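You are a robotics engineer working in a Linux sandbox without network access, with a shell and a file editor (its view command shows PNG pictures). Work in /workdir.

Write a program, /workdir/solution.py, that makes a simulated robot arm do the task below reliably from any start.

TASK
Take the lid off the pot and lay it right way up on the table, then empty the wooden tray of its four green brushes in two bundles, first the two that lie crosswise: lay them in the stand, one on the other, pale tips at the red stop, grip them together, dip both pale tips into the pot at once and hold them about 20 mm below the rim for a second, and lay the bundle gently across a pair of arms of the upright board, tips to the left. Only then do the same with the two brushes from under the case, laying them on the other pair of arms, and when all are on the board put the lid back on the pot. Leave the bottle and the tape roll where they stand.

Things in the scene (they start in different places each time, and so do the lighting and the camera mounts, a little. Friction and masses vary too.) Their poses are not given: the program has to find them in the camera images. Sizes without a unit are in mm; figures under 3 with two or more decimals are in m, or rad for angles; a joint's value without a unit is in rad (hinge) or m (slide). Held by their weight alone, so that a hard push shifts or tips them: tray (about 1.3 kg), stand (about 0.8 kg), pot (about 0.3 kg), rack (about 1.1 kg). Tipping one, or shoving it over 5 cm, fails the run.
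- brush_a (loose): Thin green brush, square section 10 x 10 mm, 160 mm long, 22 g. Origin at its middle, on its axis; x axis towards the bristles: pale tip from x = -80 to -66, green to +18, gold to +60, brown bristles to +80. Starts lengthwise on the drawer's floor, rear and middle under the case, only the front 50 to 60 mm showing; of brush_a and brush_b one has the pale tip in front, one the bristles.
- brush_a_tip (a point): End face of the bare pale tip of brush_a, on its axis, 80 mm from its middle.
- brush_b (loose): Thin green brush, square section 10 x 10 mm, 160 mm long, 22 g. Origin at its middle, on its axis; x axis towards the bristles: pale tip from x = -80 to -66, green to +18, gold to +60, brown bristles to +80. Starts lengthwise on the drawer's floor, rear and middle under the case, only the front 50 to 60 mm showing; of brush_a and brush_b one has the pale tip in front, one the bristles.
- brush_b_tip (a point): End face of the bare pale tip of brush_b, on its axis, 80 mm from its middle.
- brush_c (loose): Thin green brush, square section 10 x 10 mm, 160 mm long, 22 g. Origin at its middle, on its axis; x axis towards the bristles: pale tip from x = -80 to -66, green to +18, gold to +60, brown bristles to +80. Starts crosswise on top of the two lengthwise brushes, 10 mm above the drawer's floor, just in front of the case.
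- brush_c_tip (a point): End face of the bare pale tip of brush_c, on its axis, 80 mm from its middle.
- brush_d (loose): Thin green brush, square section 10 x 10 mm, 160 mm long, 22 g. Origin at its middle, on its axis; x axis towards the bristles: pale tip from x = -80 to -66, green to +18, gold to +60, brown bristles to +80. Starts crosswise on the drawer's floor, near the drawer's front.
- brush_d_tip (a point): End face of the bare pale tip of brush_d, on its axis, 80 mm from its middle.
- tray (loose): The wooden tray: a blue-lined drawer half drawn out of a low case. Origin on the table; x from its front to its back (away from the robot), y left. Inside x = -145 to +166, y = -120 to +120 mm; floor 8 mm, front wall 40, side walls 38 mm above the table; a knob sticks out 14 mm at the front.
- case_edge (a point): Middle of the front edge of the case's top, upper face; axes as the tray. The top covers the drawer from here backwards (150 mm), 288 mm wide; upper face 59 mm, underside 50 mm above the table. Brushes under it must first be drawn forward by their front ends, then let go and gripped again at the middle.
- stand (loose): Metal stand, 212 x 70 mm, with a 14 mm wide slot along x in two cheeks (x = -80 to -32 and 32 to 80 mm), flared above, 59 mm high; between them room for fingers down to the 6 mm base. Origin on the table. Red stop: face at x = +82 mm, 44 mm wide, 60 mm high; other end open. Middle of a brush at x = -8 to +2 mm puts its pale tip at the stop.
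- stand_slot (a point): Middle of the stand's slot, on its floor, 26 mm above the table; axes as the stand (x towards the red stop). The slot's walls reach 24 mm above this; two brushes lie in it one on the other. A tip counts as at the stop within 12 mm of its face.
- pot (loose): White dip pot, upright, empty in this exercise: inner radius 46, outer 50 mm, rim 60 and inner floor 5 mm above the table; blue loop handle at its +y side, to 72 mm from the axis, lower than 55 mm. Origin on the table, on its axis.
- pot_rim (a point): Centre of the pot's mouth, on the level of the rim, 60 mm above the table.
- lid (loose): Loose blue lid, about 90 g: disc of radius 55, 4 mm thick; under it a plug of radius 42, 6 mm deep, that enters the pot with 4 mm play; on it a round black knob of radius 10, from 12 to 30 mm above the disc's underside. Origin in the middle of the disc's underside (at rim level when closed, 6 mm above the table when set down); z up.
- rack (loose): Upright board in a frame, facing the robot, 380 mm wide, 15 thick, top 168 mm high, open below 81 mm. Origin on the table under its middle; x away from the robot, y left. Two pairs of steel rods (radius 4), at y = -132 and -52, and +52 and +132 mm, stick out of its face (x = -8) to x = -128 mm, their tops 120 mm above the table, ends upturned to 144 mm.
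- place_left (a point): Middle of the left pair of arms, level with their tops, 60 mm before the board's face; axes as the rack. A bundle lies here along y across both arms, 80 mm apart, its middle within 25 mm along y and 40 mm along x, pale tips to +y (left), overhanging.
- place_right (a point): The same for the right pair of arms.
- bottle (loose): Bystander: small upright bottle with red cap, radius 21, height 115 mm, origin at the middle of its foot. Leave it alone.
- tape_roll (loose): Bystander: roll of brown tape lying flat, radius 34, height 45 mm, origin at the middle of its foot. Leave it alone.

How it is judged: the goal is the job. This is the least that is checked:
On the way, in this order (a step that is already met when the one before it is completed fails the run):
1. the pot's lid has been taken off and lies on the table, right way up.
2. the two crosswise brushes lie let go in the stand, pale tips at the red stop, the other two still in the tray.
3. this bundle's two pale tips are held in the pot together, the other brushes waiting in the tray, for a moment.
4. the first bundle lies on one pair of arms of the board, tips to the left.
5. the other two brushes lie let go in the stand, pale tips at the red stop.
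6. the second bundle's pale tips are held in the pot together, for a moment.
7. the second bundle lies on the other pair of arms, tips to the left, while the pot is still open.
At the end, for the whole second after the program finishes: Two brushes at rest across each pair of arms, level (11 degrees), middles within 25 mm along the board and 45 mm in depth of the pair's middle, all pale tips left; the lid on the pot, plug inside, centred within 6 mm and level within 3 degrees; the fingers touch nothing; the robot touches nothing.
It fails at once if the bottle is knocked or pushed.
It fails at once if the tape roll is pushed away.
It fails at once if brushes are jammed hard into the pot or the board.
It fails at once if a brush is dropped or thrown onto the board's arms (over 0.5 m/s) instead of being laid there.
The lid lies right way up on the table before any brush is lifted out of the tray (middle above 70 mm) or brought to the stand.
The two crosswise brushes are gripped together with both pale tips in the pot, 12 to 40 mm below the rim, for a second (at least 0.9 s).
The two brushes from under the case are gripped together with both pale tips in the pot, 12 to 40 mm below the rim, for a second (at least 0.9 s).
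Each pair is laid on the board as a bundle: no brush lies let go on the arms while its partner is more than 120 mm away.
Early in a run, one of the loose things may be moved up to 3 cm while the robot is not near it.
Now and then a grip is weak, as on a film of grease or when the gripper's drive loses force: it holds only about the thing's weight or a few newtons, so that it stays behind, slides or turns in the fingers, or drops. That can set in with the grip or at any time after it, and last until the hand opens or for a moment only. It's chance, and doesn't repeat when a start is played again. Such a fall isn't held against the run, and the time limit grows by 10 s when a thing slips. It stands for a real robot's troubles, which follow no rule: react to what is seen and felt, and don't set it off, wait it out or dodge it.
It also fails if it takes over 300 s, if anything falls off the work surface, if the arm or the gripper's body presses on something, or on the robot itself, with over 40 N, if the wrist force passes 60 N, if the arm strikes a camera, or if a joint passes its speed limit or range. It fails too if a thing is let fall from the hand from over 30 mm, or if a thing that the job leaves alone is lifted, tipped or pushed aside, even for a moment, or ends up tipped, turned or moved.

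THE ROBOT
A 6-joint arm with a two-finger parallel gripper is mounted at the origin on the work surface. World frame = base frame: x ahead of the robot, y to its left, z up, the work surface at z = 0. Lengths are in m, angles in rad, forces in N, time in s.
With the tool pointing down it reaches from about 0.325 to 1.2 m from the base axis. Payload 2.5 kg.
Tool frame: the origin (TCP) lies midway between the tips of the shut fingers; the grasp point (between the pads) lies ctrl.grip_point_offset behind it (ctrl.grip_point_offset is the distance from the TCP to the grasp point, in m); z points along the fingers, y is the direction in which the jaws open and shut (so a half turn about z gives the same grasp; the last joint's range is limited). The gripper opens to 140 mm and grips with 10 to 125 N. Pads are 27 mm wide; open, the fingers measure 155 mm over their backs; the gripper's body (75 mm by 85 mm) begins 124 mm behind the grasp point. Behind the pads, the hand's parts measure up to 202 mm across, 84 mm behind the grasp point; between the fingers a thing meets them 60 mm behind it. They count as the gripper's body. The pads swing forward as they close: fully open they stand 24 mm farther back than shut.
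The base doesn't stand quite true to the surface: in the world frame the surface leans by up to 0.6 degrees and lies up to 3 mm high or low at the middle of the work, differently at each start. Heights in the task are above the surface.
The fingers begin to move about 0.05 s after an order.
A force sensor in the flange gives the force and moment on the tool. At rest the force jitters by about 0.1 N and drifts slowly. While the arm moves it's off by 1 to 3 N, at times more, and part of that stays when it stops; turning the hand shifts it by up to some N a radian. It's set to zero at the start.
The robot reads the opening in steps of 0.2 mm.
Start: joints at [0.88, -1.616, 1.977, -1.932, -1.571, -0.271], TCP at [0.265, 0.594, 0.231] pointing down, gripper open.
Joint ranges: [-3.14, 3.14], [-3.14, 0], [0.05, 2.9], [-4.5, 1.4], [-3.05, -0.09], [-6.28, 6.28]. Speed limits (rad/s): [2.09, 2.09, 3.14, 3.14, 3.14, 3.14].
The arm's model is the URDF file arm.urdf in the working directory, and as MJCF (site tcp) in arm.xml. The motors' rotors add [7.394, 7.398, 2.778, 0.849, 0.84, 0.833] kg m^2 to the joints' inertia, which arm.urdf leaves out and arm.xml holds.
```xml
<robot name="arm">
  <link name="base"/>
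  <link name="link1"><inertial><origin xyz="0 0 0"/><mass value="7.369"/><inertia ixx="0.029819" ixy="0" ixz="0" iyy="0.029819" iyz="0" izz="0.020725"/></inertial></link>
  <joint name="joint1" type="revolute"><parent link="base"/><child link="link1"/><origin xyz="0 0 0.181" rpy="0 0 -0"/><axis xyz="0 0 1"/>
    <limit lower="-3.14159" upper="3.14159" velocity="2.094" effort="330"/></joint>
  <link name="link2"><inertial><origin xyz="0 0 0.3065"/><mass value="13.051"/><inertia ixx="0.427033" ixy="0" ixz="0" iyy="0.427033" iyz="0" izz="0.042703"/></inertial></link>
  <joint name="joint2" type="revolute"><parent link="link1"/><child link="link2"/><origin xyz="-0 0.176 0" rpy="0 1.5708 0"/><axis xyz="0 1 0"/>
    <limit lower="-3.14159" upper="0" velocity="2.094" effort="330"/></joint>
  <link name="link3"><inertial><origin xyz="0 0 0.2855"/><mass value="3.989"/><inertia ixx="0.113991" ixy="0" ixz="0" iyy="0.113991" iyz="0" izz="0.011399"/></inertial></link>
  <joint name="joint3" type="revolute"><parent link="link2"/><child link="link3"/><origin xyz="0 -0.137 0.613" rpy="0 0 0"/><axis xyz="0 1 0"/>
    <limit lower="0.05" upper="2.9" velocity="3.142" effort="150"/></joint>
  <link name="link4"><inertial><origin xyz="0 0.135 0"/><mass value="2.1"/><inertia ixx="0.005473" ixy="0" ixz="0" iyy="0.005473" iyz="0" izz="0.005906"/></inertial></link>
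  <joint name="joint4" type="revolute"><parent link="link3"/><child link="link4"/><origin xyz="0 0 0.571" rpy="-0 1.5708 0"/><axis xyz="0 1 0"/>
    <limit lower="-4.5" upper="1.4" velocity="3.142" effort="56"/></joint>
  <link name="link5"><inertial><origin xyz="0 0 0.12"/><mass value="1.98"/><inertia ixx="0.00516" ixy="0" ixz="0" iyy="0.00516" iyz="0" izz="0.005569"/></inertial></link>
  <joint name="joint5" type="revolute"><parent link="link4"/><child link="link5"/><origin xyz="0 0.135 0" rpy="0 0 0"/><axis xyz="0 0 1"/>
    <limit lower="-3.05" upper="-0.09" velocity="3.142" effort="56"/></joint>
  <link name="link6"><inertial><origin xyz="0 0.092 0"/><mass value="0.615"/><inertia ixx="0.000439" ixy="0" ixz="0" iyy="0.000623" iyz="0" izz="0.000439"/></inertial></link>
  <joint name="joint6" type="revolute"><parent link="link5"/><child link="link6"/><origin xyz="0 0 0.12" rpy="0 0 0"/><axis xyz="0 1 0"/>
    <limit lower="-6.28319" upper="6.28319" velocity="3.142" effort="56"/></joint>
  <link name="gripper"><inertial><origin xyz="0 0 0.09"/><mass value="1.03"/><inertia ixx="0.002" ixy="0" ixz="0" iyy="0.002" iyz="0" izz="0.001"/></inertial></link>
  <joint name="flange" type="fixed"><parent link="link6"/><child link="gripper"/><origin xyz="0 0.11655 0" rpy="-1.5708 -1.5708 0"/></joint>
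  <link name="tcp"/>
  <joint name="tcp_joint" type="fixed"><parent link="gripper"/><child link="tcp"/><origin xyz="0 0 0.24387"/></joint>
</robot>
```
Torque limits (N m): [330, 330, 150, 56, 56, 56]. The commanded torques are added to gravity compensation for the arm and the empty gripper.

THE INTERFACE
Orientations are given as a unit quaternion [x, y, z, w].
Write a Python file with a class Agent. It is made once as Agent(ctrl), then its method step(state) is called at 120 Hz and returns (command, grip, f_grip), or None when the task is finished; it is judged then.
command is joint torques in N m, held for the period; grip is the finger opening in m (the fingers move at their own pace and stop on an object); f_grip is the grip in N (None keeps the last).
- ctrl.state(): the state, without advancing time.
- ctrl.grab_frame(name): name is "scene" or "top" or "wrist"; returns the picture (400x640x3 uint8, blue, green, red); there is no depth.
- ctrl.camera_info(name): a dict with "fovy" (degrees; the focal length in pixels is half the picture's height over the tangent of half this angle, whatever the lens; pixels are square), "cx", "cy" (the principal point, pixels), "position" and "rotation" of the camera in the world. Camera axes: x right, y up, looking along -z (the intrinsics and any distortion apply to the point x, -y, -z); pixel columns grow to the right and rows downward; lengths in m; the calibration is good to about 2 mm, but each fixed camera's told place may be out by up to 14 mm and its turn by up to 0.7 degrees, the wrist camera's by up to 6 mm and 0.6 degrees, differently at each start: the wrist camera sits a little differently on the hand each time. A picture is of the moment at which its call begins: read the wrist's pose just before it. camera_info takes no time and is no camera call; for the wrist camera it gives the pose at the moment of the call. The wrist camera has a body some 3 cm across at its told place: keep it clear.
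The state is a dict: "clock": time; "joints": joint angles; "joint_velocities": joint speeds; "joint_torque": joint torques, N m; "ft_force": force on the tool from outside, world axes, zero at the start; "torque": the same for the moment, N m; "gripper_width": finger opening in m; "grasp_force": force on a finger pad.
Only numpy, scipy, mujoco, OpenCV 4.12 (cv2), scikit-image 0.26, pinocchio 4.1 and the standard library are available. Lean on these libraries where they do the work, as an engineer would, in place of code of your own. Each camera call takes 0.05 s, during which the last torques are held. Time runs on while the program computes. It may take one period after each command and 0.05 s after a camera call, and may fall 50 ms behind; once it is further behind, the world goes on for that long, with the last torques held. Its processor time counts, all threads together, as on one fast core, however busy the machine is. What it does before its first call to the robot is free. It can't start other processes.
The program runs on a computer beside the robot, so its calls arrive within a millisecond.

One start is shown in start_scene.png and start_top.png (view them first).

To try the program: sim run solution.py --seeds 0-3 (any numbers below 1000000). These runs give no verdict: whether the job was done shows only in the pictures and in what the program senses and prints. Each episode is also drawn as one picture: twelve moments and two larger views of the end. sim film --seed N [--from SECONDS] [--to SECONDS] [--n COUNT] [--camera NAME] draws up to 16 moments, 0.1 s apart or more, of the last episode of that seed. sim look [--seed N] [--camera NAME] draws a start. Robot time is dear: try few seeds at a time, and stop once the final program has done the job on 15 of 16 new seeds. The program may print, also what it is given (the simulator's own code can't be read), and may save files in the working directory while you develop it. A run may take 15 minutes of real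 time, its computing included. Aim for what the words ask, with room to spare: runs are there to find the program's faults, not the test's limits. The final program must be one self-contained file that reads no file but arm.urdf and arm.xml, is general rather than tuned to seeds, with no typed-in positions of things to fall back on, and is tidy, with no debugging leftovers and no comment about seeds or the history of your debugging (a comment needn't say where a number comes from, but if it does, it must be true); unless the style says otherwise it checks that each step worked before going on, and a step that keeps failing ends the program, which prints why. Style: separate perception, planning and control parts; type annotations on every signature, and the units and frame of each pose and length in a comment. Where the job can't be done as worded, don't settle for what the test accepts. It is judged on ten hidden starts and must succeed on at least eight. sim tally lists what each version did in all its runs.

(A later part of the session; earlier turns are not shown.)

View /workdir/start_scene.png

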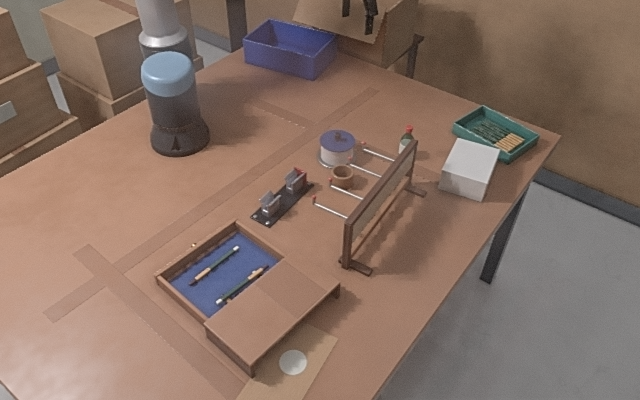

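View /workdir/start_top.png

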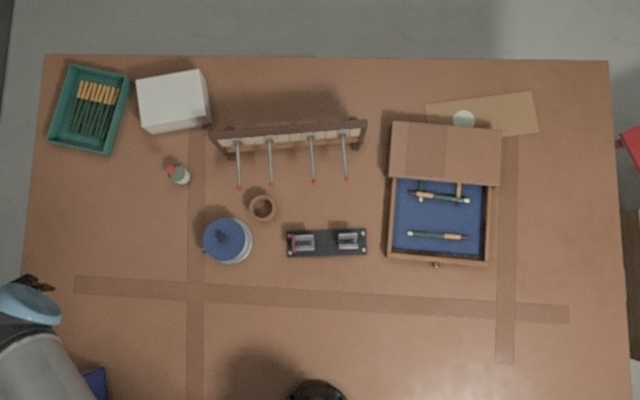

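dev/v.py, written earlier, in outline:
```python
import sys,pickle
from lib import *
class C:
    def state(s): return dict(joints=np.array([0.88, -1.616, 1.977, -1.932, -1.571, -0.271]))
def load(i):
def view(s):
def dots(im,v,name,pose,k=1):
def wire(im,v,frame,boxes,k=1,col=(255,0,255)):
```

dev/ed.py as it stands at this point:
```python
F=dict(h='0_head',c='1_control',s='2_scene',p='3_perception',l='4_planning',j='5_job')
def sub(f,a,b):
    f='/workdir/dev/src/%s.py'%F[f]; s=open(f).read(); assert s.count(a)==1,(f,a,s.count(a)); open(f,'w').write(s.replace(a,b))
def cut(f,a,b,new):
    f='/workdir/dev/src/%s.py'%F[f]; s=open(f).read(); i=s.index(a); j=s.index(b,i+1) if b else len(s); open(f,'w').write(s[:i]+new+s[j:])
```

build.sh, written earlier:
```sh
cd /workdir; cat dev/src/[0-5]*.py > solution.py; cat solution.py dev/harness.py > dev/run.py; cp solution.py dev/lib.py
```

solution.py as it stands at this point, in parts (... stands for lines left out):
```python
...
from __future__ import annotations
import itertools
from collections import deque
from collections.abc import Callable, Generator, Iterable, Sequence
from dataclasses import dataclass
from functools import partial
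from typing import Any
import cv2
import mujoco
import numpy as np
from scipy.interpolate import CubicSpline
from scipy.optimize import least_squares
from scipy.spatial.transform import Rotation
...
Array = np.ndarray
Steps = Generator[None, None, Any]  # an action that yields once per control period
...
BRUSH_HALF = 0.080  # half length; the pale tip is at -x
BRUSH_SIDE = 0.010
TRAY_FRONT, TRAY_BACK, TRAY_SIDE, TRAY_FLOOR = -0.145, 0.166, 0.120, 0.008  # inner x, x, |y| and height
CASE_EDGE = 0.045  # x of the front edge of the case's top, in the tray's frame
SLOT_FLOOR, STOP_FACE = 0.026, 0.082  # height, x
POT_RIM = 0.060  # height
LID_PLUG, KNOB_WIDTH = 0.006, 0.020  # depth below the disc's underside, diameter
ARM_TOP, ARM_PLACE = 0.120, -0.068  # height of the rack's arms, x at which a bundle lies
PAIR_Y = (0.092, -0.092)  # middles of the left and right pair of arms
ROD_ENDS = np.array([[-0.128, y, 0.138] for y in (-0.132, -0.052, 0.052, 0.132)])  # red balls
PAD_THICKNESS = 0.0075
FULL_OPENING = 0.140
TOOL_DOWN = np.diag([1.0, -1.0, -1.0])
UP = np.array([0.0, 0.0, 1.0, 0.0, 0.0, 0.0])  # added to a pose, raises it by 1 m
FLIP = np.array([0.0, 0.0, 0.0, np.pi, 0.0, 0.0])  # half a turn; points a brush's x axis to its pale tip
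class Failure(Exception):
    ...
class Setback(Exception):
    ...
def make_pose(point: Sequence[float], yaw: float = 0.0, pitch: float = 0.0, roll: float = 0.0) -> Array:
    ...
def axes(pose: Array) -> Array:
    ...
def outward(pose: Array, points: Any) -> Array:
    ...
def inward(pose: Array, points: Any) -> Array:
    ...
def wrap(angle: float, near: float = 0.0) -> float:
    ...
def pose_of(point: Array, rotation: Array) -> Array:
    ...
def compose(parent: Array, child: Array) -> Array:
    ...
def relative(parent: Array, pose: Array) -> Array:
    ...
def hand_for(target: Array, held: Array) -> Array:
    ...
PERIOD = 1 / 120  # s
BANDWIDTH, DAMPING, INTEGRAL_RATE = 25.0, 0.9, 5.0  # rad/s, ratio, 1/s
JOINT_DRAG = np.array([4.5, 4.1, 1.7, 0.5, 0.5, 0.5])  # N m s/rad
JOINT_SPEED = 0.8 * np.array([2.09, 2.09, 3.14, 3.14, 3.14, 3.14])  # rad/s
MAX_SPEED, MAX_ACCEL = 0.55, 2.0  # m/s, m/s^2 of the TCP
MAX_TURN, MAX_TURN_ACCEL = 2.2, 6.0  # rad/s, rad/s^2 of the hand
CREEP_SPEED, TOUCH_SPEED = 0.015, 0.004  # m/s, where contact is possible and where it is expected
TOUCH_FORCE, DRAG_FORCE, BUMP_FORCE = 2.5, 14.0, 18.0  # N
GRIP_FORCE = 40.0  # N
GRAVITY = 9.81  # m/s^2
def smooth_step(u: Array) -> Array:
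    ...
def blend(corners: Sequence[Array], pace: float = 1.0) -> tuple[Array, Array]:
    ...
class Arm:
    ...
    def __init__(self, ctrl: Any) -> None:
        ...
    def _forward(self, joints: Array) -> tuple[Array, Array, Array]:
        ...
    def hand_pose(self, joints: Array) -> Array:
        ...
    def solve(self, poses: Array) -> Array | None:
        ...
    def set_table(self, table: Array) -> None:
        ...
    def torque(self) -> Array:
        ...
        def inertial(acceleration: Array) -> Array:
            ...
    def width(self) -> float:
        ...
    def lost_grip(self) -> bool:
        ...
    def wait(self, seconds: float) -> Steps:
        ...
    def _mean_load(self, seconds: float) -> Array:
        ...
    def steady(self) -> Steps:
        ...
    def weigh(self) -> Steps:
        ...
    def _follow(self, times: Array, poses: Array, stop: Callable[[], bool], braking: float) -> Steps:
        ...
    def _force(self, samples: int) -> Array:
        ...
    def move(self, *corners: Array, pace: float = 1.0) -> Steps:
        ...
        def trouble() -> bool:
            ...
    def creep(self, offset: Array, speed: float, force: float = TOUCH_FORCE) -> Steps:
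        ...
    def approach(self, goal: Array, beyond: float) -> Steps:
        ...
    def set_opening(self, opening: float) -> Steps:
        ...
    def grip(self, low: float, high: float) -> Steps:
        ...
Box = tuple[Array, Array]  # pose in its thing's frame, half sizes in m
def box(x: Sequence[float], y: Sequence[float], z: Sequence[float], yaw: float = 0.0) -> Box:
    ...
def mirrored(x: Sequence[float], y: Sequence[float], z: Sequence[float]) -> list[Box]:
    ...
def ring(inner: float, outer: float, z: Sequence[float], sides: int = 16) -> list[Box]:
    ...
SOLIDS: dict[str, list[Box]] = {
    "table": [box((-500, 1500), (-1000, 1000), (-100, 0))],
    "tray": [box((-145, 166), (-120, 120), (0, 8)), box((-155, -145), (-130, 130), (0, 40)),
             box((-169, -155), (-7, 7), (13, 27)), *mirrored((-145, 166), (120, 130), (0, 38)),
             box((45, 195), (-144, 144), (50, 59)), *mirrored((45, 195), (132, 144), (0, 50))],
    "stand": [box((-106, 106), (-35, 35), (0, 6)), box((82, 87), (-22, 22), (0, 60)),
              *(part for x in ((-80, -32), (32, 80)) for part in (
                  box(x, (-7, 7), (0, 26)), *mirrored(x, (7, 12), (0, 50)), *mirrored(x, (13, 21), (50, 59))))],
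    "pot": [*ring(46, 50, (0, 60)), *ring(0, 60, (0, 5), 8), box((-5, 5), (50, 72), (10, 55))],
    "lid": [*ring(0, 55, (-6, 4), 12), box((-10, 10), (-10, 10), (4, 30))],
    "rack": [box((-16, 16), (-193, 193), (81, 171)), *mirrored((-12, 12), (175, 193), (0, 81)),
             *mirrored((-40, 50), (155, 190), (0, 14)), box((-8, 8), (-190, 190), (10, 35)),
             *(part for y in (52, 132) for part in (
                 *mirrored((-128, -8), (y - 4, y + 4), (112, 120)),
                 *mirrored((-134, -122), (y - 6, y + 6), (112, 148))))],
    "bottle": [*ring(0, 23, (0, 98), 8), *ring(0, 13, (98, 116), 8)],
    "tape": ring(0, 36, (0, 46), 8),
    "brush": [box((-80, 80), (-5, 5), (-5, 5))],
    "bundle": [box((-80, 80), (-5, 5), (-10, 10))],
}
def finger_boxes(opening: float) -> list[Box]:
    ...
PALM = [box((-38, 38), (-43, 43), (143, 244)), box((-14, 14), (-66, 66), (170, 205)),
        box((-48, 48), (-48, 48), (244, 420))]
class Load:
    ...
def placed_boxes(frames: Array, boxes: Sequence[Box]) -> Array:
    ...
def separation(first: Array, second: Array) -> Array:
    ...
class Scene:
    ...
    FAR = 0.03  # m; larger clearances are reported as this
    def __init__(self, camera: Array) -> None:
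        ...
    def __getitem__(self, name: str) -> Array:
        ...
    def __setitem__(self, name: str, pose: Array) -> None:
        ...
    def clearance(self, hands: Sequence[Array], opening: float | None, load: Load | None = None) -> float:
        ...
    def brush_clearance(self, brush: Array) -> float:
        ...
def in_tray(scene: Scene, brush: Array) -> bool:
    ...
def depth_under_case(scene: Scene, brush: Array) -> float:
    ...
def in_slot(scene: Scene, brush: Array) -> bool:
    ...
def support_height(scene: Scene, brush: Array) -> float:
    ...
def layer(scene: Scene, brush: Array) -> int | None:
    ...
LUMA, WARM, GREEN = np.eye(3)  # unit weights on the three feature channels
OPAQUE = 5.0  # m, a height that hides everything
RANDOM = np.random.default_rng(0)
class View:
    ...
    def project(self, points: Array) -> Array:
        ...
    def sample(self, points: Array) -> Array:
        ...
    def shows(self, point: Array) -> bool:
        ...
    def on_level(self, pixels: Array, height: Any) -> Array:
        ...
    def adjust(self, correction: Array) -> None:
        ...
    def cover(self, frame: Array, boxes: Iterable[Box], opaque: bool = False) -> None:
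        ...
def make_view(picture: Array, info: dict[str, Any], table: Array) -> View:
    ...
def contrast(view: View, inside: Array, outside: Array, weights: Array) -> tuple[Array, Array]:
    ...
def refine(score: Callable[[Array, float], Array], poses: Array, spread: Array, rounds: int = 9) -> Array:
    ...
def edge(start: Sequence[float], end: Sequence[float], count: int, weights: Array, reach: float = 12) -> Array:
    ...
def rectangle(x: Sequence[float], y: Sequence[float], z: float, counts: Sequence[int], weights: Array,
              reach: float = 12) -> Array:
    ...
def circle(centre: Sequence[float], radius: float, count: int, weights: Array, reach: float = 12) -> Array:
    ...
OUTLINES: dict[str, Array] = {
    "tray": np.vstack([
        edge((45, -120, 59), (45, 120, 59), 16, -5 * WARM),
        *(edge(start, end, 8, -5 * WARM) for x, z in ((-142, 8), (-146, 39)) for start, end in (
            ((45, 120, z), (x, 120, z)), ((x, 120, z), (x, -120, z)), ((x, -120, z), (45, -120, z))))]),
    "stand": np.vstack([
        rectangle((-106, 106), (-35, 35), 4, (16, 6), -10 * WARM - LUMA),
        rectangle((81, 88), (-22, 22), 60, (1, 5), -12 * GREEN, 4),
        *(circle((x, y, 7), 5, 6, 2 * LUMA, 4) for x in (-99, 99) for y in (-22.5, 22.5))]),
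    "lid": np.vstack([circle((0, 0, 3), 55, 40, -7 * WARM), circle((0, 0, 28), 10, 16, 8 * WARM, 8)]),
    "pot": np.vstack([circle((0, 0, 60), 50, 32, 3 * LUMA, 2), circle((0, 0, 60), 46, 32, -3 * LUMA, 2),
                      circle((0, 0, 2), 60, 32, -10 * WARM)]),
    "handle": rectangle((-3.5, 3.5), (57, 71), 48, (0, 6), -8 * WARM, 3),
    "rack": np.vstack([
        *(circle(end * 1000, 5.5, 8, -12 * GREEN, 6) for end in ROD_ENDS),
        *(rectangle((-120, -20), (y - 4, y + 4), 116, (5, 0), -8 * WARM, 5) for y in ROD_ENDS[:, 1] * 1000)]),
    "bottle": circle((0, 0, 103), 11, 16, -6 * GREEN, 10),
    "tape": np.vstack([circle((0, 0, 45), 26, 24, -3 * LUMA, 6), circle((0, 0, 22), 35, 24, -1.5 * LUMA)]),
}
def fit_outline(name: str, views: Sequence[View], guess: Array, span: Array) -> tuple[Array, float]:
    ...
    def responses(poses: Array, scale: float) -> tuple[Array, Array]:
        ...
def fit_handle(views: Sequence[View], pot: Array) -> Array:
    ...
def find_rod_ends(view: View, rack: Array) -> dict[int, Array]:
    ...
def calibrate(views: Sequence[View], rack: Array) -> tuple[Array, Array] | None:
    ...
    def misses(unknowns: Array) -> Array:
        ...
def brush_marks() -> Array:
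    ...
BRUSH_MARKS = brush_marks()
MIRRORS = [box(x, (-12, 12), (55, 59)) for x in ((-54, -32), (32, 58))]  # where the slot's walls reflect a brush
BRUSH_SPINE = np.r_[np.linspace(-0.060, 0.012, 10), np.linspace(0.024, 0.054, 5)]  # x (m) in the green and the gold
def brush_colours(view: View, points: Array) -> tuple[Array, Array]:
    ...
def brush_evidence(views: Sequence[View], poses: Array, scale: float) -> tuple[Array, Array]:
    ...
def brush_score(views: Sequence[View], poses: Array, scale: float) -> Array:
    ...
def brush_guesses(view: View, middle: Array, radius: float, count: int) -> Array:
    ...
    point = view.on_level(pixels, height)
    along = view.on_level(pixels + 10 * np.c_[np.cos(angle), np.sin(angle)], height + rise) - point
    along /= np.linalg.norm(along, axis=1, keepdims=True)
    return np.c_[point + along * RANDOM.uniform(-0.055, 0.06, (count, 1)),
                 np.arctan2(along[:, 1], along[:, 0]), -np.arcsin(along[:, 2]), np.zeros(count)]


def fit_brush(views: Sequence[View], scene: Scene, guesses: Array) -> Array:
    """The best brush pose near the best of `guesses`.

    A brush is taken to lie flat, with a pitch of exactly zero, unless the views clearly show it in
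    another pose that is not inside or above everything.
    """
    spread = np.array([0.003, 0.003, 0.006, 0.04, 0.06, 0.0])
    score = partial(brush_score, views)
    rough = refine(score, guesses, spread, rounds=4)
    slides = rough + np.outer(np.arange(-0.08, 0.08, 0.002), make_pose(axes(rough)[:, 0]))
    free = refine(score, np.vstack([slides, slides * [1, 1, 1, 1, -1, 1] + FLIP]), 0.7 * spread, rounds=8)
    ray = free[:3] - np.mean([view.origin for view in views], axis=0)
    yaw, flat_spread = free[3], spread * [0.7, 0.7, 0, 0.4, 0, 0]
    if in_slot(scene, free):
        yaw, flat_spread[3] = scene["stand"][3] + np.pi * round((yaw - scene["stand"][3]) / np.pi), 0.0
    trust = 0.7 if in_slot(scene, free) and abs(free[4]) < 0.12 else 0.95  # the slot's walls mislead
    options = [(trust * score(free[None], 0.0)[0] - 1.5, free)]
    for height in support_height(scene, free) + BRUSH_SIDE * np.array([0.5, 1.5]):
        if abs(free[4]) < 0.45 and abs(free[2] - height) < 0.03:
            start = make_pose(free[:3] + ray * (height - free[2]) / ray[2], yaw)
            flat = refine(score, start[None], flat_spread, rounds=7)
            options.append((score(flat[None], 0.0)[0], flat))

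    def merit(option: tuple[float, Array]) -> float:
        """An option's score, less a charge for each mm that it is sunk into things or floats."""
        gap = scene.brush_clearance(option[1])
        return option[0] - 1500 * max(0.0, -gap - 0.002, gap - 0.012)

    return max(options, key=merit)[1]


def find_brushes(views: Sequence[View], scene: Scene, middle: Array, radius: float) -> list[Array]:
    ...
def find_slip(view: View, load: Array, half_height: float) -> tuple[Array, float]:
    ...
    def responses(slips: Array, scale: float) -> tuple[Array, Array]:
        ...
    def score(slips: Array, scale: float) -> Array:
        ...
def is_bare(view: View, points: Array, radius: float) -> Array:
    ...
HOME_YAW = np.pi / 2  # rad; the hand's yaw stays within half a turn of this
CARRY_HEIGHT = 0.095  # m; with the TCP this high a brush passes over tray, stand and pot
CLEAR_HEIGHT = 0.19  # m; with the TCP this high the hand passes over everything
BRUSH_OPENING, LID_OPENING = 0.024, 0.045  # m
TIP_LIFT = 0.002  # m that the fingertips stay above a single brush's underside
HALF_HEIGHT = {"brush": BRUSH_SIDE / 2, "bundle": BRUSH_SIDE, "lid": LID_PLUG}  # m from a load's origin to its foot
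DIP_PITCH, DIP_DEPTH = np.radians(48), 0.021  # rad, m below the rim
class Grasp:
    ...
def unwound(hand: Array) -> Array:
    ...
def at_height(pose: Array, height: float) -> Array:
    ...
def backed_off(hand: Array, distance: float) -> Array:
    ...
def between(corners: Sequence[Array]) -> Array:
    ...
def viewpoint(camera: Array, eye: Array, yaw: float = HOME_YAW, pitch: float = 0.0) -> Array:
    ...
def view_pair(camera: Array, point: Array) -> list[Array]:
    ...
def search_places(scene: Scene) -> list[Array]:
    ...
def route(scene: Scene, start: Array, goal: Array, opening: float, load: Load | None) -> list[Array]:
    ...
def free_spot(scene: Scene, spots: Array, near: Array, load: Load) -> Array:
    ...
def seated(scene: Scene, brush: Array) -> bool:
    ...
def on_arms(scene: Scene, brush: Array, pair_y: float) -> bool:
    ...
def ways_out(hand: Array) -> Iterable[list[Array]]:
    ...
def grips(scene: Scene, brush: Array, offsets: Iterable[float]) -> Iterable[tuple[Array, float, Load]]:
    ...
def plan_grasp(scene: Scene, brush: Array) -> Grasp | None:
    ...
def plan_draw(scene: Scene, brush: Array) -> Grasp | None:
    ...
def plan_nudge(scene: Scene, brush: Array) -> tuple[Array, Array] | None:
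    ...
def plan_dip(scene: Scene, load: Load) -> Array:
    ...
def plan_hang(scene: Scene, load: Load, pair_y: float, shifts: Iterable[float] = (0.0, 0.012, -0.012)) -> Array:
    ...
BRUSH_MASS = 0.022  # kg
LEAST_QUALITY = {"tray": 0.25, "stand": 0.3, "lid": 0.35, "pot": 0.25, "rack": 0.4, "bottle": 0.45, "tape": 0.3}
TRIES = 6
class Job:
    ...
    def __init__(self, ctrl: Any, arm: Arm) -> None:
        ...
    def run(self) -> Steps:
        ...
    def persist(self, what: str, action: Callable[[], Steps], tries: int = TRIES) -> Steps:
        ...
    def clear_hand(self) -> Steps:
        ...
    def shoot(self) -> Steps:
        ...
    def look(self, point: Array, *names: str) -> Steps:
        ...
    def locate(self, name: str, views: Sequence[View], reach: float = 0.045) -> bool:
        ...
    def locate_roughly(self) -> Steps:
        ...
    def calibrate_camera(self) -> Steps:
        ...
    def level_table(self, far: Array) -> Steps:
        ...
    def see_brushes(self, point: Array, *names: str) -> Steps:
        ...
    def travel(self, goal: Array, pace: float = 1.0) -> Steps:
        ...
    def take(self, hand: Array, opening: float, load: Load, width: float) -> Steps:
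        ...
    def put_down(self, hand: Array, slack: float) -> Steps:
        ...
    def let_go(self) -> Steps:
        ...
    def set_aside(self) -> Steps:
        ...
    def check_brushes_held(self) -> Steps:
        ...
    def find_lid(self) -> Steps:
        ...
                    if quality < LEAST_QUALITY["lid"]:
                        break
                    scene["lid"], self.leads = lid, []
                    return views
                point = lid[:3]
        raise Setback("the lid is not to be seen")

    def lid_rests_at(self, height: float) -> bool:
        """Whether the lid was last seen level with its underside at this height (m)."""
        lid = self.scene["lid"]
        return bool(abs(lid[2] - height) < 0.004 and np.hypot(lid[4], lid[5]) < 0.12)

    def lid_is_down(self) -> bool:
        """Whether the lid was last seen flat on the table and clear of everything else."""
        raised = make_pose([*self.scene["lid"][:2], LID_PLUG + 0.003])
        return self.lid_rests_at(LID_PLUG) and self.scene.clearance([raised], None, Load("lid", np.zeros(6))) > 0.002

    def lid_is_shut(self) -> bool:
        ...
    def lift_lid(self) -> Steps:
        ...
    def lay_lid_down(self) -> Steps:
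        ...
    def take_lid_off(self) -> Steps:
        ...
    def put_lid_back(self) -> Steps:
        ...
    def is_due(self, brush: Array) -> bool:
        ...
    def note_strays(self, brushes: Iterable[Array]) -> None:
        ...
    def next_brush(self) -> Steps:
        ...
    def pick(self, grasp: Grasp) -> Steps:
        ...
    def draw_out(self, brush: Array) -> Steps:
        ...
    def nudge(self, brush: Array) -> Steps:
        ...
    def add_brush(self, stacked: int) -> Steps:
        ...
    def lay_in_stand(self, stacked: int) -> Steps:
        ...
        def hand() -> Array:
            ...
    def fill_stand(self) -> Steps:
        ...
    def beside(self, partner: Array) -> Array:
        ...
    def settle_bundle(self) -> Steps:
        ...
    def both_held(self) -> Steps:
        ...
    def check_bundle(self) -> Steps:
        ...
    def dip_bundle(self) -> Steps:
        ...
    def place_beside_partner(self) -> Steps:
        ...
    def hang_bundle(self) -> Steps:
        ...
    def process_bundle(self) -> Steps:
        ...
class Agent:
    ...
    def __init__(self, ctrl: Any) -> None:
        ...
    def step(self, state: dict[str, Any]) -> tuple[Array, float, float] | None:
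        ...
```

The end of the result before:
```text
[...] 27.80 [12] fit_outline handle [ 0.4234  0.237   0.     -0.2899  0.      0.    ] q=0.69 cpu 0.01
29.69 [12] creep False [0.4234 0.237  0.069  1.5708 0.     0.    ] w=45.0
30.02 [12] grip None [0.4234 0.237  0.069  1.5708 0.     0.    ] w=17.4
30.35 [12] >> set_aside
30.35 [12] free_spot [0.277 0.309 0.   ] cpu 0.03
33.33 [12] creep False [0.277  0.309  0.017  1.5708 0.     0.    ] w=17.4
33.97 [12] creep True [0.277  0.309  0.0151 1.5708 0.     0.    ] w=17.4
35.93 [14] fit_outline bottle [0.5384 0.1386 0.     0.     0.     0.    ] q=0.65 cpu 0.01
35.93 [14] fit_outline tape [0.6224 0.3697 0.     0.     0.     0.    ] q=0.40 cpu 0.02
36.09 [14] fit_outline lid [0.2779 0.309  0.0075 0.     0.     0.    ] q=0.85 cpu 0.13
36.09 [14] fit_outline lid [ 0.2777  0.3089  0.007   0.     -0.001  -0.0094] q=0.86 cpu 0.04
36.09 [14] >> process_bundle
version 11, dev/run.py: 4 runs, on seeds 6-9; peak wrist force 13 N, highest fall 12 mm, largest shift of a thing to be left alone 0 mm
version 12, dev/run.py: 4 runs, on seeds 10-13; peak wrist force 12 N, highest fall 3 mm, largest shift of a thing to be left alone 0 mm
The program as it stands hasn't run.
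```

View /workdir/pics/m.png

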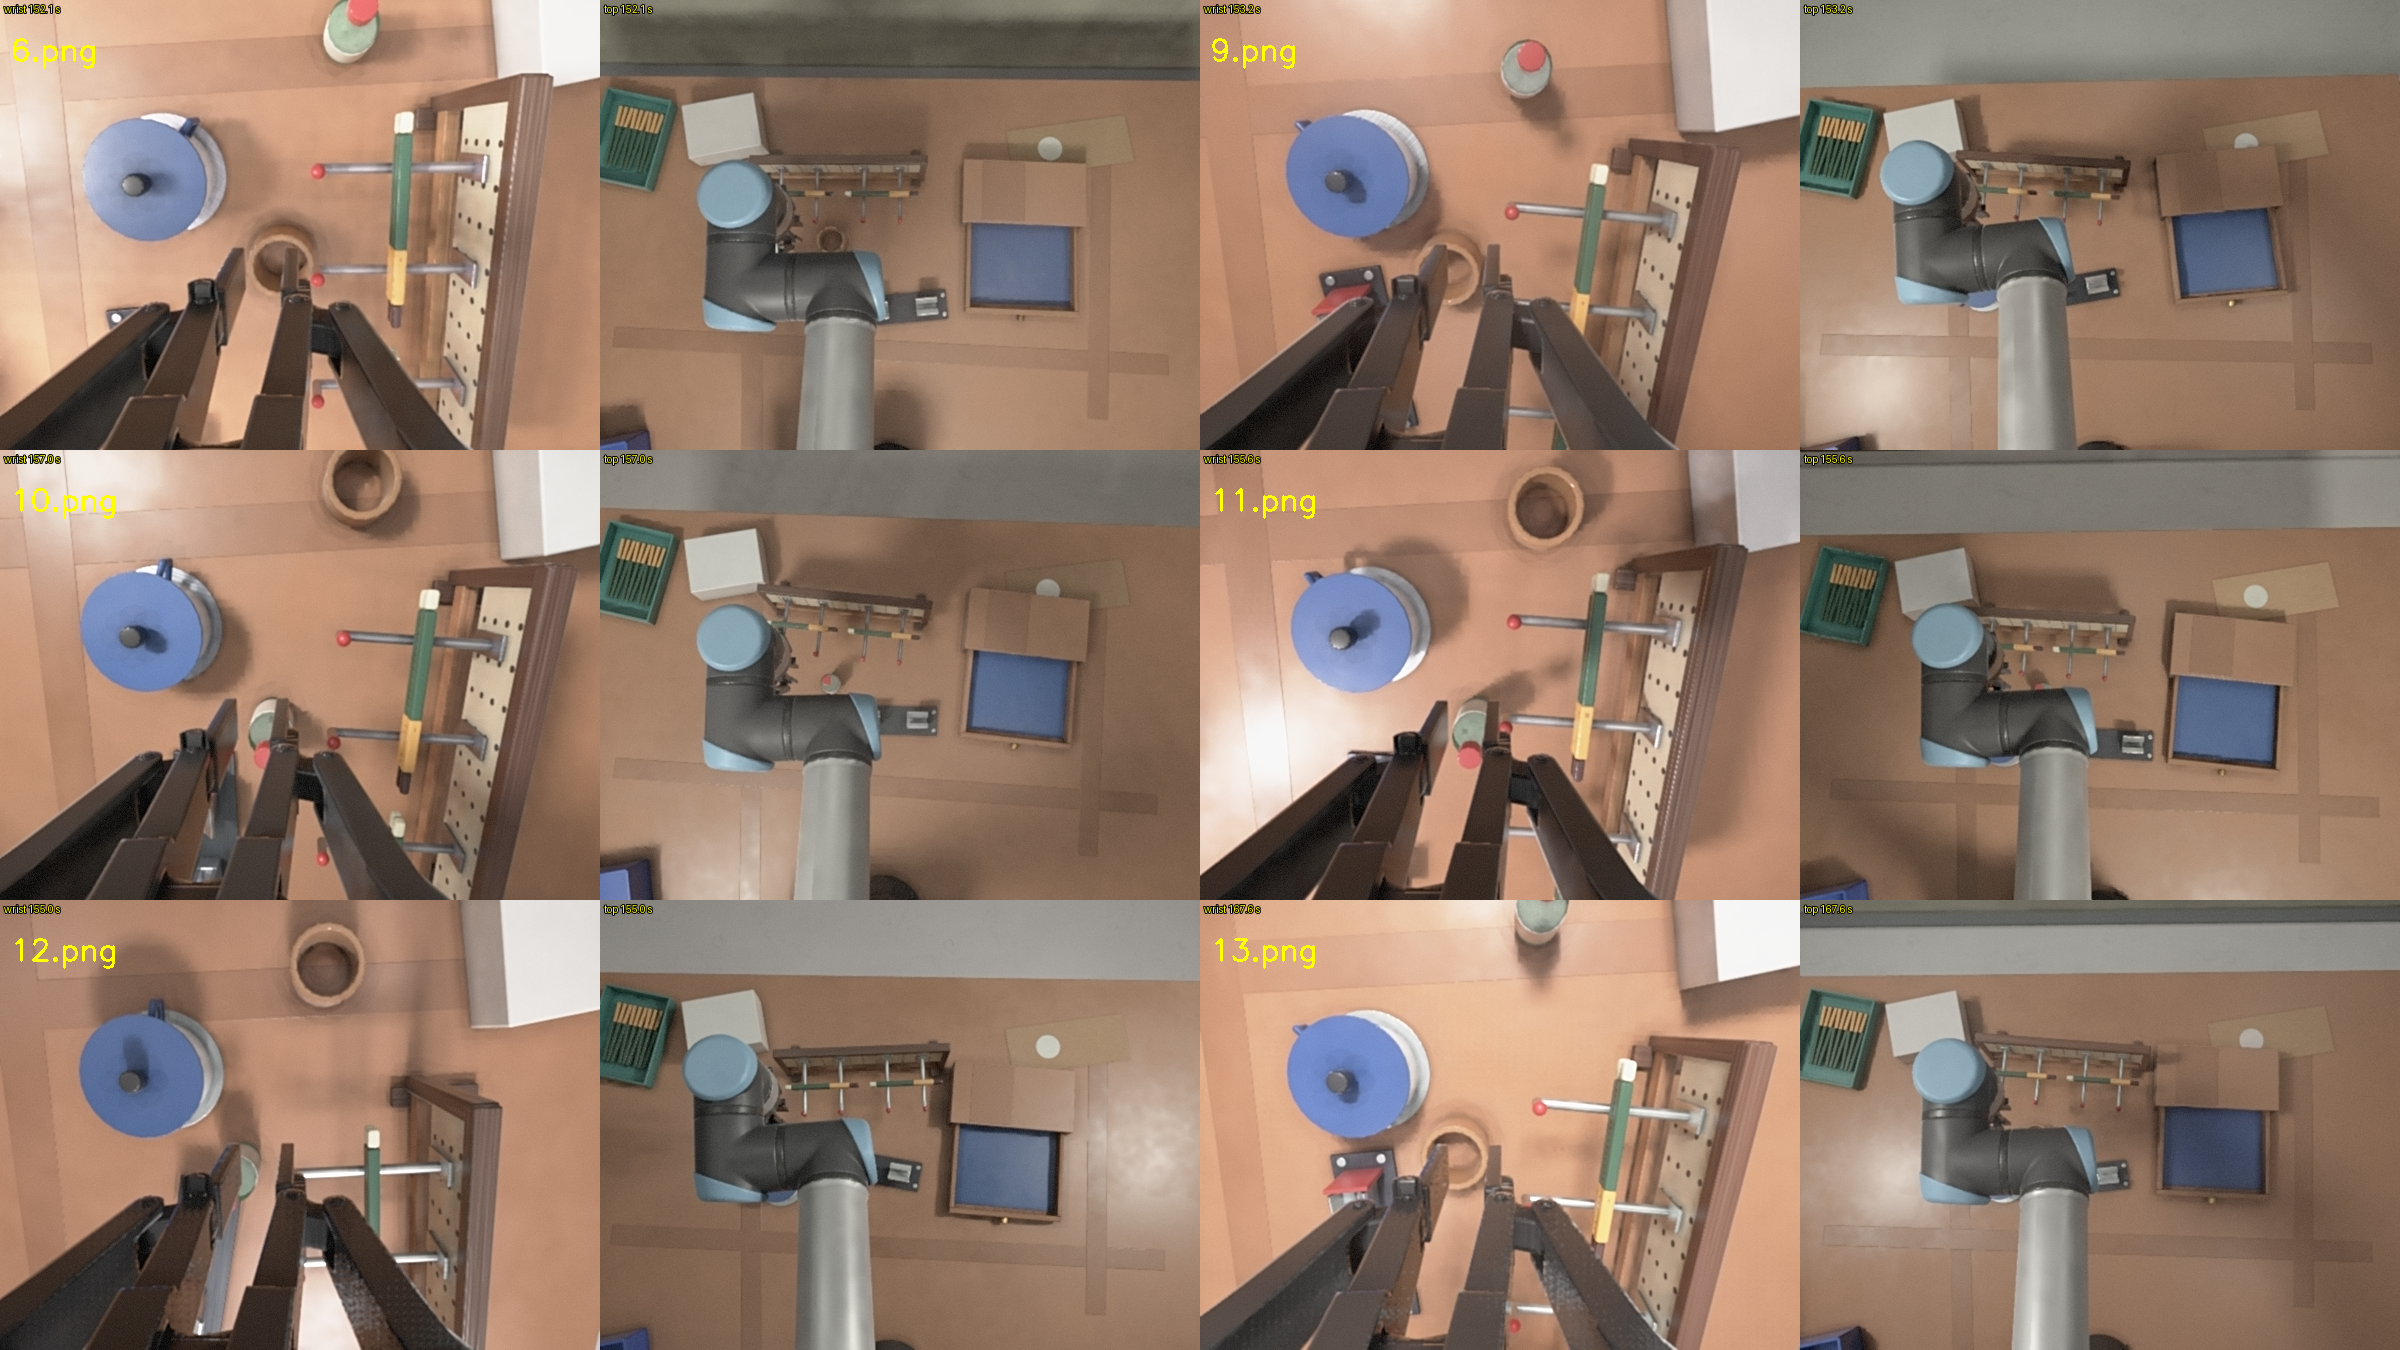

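```bash
cd /workdir && cat dev/inject.py dev/scen.py dev/t3.py; head -14 dev/d/r_19692.txt | cut -c1-200
```

```text

MAX_SETBACKS = 7
SCEN = {}
def INJECT(s, st, r):
    a, j = s.arm, CUR['job']; t = st['clock']
    if 'plan' not in CUR: CUR['plan'] = list(SCEN[s.id]); CUR['until'] = -1
    P = CUR['plan']; key = (j.load.kind if j.load else None, CUR.get('phase'))
    if key != CUR.get('key'): CUR['key'] = key; CUR['t0'] = t
    if P and a.held_width and key == P[0][:2] and t - CUR['t0'] > P[0][2]:
        note('### inject', P[0], a.hand_pose(st['joints'])); CUR['until'] = t + P[0][3]; P.pop(0)
    if not P and j.hung >= 1 and not SCEN.get('full'): CUR['stop'] = True
    return (r[0], (a.held_width or 0.01) + 0.006, r[2]) if t < CUR['until'] else r
SCEN.update({
 '07683': [('lid','set_aside',0.9,.15),('brush','lay_in_stand',1.0,.15),('bundle','dip_bundle',3.6,.2)],
 '37036': [('lid','take_lid_off',0.25,.15),('brush','lay_in_stand',1.9,.15),('bundle','dip_bundle',0.6,.2)],
 '61772': [('brush','lay_in_stand',0.5,.15),('bundle','hang_bundle',0.9,.2)],
 '08469': [('brush','lay_in_stand',0.9,.15),('bundle','hang_bundle',2.9,.06)]})
import sys,time; sys.path.insert(0,'/workdir/dev')
from v import *
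import lib
_f=lib.fit_brush
def dbg(x): global D; D=str([tuple(float(v) for v in o) for o in x])
lib.DEBUG=dbg
def fb(V,sc,g):
    r=_f(V,sc,g); t,n=lib.brush_evidence(V,r[None],0.); out.append(f'   {r[:5]} q={t[0]/max(n[0],1):.2f} n={n[0]:.0f} {D}'); return r
lib.fit_brush=fb
def scene_at(R,k):
    sc=Scene(np.array([.081,-.022,.224]))
    for n,p in R['shots'][min(k,len(R['shots'])-1)]['poses'].items(): sc[n]=p
    return sc
def find(R,k):
    global out
    V=[view(s) for s in R['shots'][k-2:k]]; sc=scene_at(R,k); out=[]
    v=max(V,key=lambda v:-v.origin[1]); return sc,V,lib.find_brushes(V,sc,v.origin+[0,.018,0],.2)
if __name__=='__main__':
  R=load(sys.argv[1]); ks=[int(a) for a in sys.argv[2:]] or [e[1] for e in R['ev'] if e[2].startswith('find_brushes')]
  for k in ks:
    t=time.process_time(); sc,V,B=find(R,k); print(k,[round(float(b[2]),3) for b in B],'%.2f'%(time.process_time()-t)); print('\n'.join(out))
0.27 [1] fit_outline rack [ 0.7419  0.1006  0.     -0.0881  0.      0.    ] q=0.58 cpu 1.04
0.98 [1] fit_outline tray [ 0.5844 -0.2756  0.     -0.0577  0.      0.    ] q=0.52 cpu 1.03
1.66 [1] fit_outline stand [0.4697 0.0417 0.     1.6645 0.     0.    ] q=0.70 cpu 1.21
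2.43 [1] fit_outline lid [0.4764 0.2345 0.06   0.     0.     0.    ] q=0.52 cpu 0.09
2.54 [1] fit_outline bottle [0.6484 0.3792 0.     0.     0.     0.    ] q=0.49 cpu 0.03
2.65 [1] fit_outline tape [0.5643 0.1535 0.     0.     0.     0.    ] q=0.39 cpu 0.07
4.86 [2] fit_outline rack [ 0.7301  0.089   0.     -0.0849  0.      0.    ] q=0.86 cpu 0.04
11.72 [8] calibrate None cpu 0.04
11.72 [8] !!! 11.7 s: trying to calibrate the wrist camera: the views of the rack disagree
11.72 [8] >> clear_hand
13.08 [9] fit_outline rack [ 0.7444  0.0683  0.     -0.0932  0.      0.    ] q=0.87 cpu 0.04
19.93 [15] calibrate (array([-0.0019, -0.0009,  0.0037, -0.0023, -0.0049, -0.0069]), array([ 0.7404,  0.0679, -0.    , -0.0902, -0.    , -0.0006])) cpu 0.12
20.09 [15] fit_outline bottle [0.6296 0.3633 0.     0.     0.     0.    ] q=0.48 cpu 0.04
20.20 [15] fit_outline tape [0.5504 0.1406 0.     0.     0.     0.    ] q=0.46 cpu 0.27
```

```bash
cd /workdir && cat > dev/t7.py <<'E'
import sys,time; sys.path.insert(0,'/workdir/dev')
from v import *
import lib
from multiprocessing import Pool
def scene_at(R,k):
    sc=Scene(np.array([.081,-.022,.224]))
    for n,p in R['shots'][min(k,len(R['shots'])-1)]['poses'].items(): sc[n]=p
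    return sc
def find(R,k):
    V=[view(s) for s in R['shots'][k-2:k]]; sc=scene_at(R,k)
    v=max(V,key=lambda v:-v.origin[1]); return sc,V,lib.find_brushes(V,sc,v.origin+[0,.018,0],.2)
def job(i):
    R=load(i); out=[]; n=bad=0
    for k in [e[1] for e in R['ev'] if e[2].startswith('find_brushes')][:16]:
        res=[]
        for rep in range(5):
            sc,V,B=find(R,k); res.append(tuple(sorted(round(float(b[2]),3) if b[4]==0 else -1 for b in B)))
        best=max(set(res),key=res.count); n+=5; bad+=5-res.count(best)
        if len(set(res))>1: out.append(f'{i} {k} {best} odd: {[r for r in res if r!=best]}')
    return out,n,bad
if __name__=='__main__':
    rs=Pool(4).map(job,sys.argv[1:])
    for o,_,_ in rs:
        for l in o: print(l)
    print(sum(r[1] for r in rs),sum(r[2] for r in rs))
E
time OMP_NUM_THREADS=1 OPENBLAS_NUM_THREADS=1 python3 dev/t7.py 19692 57412 74731 58984 27925 35703 43220 60367
```

```text
19692 23 (0.013, 0.013, 0.023, 0.023) odd: [(0.013, 0.023, 0.023), (0.013, 0.023, 0.023)]
74731 62 (0.125, 0.125, 0.135, 0.135) odd: [(-1, 0.125, 0.135)]
58984 16 (0.013, 0.013, 0.023) odd: [(0.013, 0.013, 0.013, 0.023)]
58984 38 (0.013, 0.013) odd: [(0.013, 0.013, 0.023)]
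27925 16 (0.013, 0.013, 0.013, 0.023) odd: [(0.013, 0.013, 0.023), (0.013, 0.013, 0.023)]
27925 60 (0.125, 0.125, 0.135, 0.135) odd: [(0.125, 0.125, 0.135), (0.125, 0.125, 0.135), (-1, 0.125, 0.135)]
35703 16 (0.013, 0.013, 0.023) odd: [(0.013, 0.013, 0.013, 0.023), (0.013, 0.013, 0.013, 0.023)]
35703 38 (0.013, 0.013) odd: [(0.013, 0.013, 0.023)]
43220 16 (0.013, 0.013, 0.023) odd: [(0.013, 0.023, 0.023), (0.013, 0.023, 0.023)]
43220 42 (0.031, 0.041) odd: [(-1,)]
60367 23 (0.013, 0.013, 0.023) odd: [(0.013, 0.013, 0.013, 0.023), (0.013, 0.013, 0.013, 0.023)]
590 18

real	1m2.365s
user	3m51.735s
sys	0m0.687s
```

```bash
cd /workdir && python3 - <<'E'
import sys; sys.path.insert(0,'dev')
from ed import *
sub('p','''    slides = rough + np.outer(np.arange(-0.08, 0.08, 0.002), make_pose(axes(rough)[:, 0]))
''','''    slides = slid(rough, BRUSH_HALF)
''')
sub('p','''            flat = refine(score, start[None], flat_spread, rounds=7)
''','''            flat = refine(score, slid(start, 0.02), flat_spread, rounds=7)
''')
sub('p','''def fit_brush(''','''def slid(brush: Array, reach: float) -> Array:
    """Poses 2 mm apart along the axis of the brush at this pose, up to `reach` (m) either way."""
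    return brush + np.outer(np.arange(-reach, reach, 0.002), make_pose(axes(brush)[:, 0]))


def fit_brush(''')
E
sh dev/build.sh; time OMP_NUM_THREADS=1 OPENBLAS_NUM_THREADS=1 python3 dev/t7.py 19692 57412 74731 58984 27925 35703 43220 60367
```

```text
19692 23 (0.013, 0.023, 0.023) odd: [(0.013, 0.013, 0.023, 0.023), (0.013, 0.013, 0.023, 0.023)]
57412 62 (0.125, 0.125, 0.135, 0.135) odd: [(0.125, 0.125, 0.135)]
58984 16 (0.013, 0.013, 0.023) odd: [(0.013, 0.013, 0.013, 0.023)]
27925 16 (0.013, 0.013, 0.013, 0.023) odd: [(0.013, 0.013, 0.023), (0.013, 0.013, 0.023)]
27925 60 (0.125, 0.125, 0.135, 0.135) odd: [(0.125, 0.125, 0.135), (-1, 0.125, 0.135), (0.125, 0.125, 0.135)]
35703 16 (0.013, 0.013, 0.013, 0.023) odd: [(0.013, 0.013, 0.023), (0.013, 0.013, 0.023)]
43220 16 (0.013, 0.013, 0.023) odd: [(0.013, 0.013, 0.013, 0.023), (0.013, 0.013, 0.013, 0.023)]
60367 23 (0.013, 0.013, 0.013, 0.023) odd: [(0.013, 0.013, 0.023)]
590 14

real	1m3.900s
user	3m52.201s
sys	0m0.604s
```

```bash
cd /workdir && cat > dev/t8.py <<'E'
import sys; sys.path.insert(0,'/workdir/dev')
from t7 import *
for i,k in (('27925',60),('74731',62),('57412',62),('43220',42)):
    R=load(i); print(i,k); from collections import Counter; c=Counter()
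    for rep in range(12):
        sc,V,B=find(R,k); ref='rack' if i!='43220' else 'stand'
        c[str([tuple(np.round(relative(sc[ref],b)[[1,2,4]],2 if b[4] else 3).tolist()) for b in sorted(B,key=lambda b:(round(b[1],1),b[2]))])]+=1
    for a,b in c.items(): print('  ',b,a)
E
OMP_NUM_THREADS=1 python3 dev/t8.py
```

```text
27925 60
   10 [(-0.092, 0.125, 0.0), (-0.092, 0.135, 0.0), (0.092, 0.125, 0.0), (0.092, 0.135, 0.0)]
   1 [(-0.095, 0.125, 0.0), (0.092, 0.125, 0.0), (0.092, 0.135, 0.0)]
   1 [(-0.096, 0.125, 0.0), (0.092, 0.125, 0.0), (0.092, 0.135, 0.0)]
74731 62
   7 [(-0.093, 0.125, 0.0), (-0.093, 0.135, 0.0), (0.091, 0.125, 0.0), (0.091, 0.135, 0.0)]
   1 [(-0.092, 0.125, 0.0), (-0.092, 0.135, 0.0), (0.092, 0.125, 0.0), (0.092, 0.135, 0.0)]
   4 [(-0.092, 0.125, 0.0), (-0.092, 0.135, 0.0), (0.091, 0.125, 0.0), (0.091, 0.135, 0.0)]
57412 62
   10 [(-0.091, 0.125, 0.0), (-0.091, 0.135, 0.0), (0.092, 0.125, 0.0), (0.092, 0.135, 0.0)]
   1 [(-0.14, 0.03, -0.04), (0.092, 0.125, 0.0), (0.092, 0.135, 0.0)]
   1 [(-0.08, 0.11, 0.48), (0.092, 0.125, 0.0), (0.092, 0.135, 0.0)]
43220 42
   12 [(0.0, 0.031, 0.0), (0.0, 0.041, 0.0)]
```

```bash
cd /workdir && python3 - <<'E'
import sys; sys.path.insert(0,'dev')
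from ed import *
sub('j','''    def lid_rests_at(self, height: float) -> bool:
        """Whether the lid was last seen level with its underside at this height (m)."""
        lid = self.scene["lid"]
        return bool(abs(lid[2] - height) < 0.004 and np.hypot(lid[4], lid[5]) < 0.12)
''','''    def lid_rests_at(self, height: float) -> bool:
        """Whether the lid was last seen level with its underside at this height (m)."""
        lid = self.scene["lid"]
        slack = 0.004 if height == POT_RIM else 0.007  # m; less than it gains by lying on the rim or on a brush
        return bool(abs(lid[2] - height) < slack and np.hypot(lid[4], lid[5]) < 0.12)
''')
E
sh dev/build.sh; for i in 57412 74731; do grep -E ">>|weigh|find_slip|creep|grip" dev/d/r_$i.txt | awk '$1>118' | cut -c1-120; echo; done
```

```text
119.67 [50] find_slip [-0.0005  0.      0.      0.      0.0045  0.    ] q=0.55 cpu 0.02
120.90 [50] creep False [ 0.4567 -0.0142  0.04    1.5804  0.      0.    ] w=7.3
121.54 [50] creep True [ 0.4567 -0.0142  0.0381  1.5804  0.      0.    ] w=7.3
129.22 [56] creep False [ 0.4568 -0.0138  0.022   1.5802  0.      0.    ] w=24.0
129.49 [56] grip None [ 0.4568 -0.0138  0.022   1.5802  0.      0.    ] w=8.2
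130.87 [56] weigh 0.044036877022974756 [ 0.4568 -0.0138  0.095   1.5802  0.      0.    ] w=8.2
131.18 [57] find_slip [-0.0006  0.      0.      0.     -0.0002  0.    ] q=0.74 cpu 0.03
131.18 [57] >> dip_bundle
133.58 [57] weigh 0.044570605286793505 [0.4229 0.1839 0.1395 1.5708 0.8378 0.    ] w=8.2
133.89 [58] find_slip [0.0004 0.     0.     0.     0.0277 0.    ] q=0.69 cpu 0.02
135.40 [58] weigh 0.04468139964755067 [0.4229 0.1841 0.0892 1.5708 0.8378 0.    ] w=8.2
135.71 [59] find_slip [ 0.      0.      0.      0.     -0.0007  0.    ] q=0.67 cpu 0.02
136.15 [59] >> hang_bundle
137.87 [60] find_slip [-0.0004  0.      0.      0.     -0.0011  0.    ] q=0.84 cpu 0.02
139.16 [60] weigh 0.04498655658495201 [ 0.6549  0.1982  0.134   1.5012  0.     -0.    ] w=8.2
140.62 [60] creep False [ 0.6549  0.1982  0.118   1.5012  0.     -0.    ] w=8.2
141.29 [60] creep True [ 0.6549  0.1982  0.1159  1.5012  0.     -0.    ] w=8.2
141.77 [60] >> settle_bundle
143.67 [62] >> put_lid_back
149.25 [66] creep False [ 0.2777  0.3089  0.015   1.5708  0.     -0.    ] w=45.0
149.57 [66] grip None [ 0.2777  0.3089  0.015   1.5708  0.     -0.    ] w=17.4
152.65 [66] creep False [ 0.4229  0.2372  0.071   1.2714  0.     -0.    ] w=17.4
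153.28 [66] creep True [ 0.4229  0.2372  0.0691  1.2714  0.     -0.    ] w=17.4

119.19 [50] creep False [ 0.4269 -0.0197  0.04    1.5138  0.      0.    ] w=7.3
119.83 [50] creep True [ 0.4269 -0.0197  0.0381  1.5138  0.      0.    ] w=7.3
127.57 [56] creep False [ 0.4269 -0.02    0.022   1.514   0.      0.    ] w=24.0
127.84 [56] grip None [ 0.4269 -0.02    0.022   1.514   0.      0.    ] w=8.2
129.22 [56] weigh 0.042837602684568855 [ 0.4269 -0.02    0.095   1.514   0.      0.    ] w=8.2
129.53 [57] find_slip [0.0001 0.     0.     0.     0.0036 0.    ] q=0.68 cpu 0.02
129.53 [57] >> dip_bundle
131.98 [57] weigh 0.044426687709777604 [0.4378 0.1812 0.139  1.5708 0.8378 0.    ] w=8.2
132.29 [58] find_slip [-0.0005  0.      0.      0.     -0.0148  0.    ] q=0.87 cpu 0.02
133.80 [58] weigh 0.04630735218357923 [0.4378 0.1808 0.0895 1.5708 0.8378 0.    ] w=8.2
134.11 [59] find_slip [-0.0002  0.      0.      0.      0.0001  0.    ] q=0.74 cpu 0.02
134.55 [59] >> hang_bundle
136.35 [60] find_slip [ 0.      0.      0.      0.     -0.0019  0.    ] q=0.80 cpu 0.02
137.64 [60] weigh 0.04524243675480869 [ 0.6408  0.2083  0.134   1.5075 -0.      0.    ] w=8.2
139.09 [60] creep False [ 0.6408  0.2083  0.118   1.5075 -0.      0.    ] w=8.2
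139.78 [60] creep True [ 0.6408  0.2083  0.1159  1.5075 -0.      0.    ] w=8.2
140.25 [60] >> settle_bundle
142.10 [62] >> put_lid_back
147.55 [66] creep False [0.2782 0.2743 0.015  1.5708 0.     0.    ] w=45.0
147.88 [66] grip None [0.2782 0.2743 0.015  1.5708 0.     0.    ] w=17.4
151.08 [66] creep False [0.4378 0.2341 0.071  2.2401 0.     0.    ] w=17.4
151.72 [66] creep True [0.4378 0.2341 0.0691 2.2401 0.     0.    ] w=17.4
```

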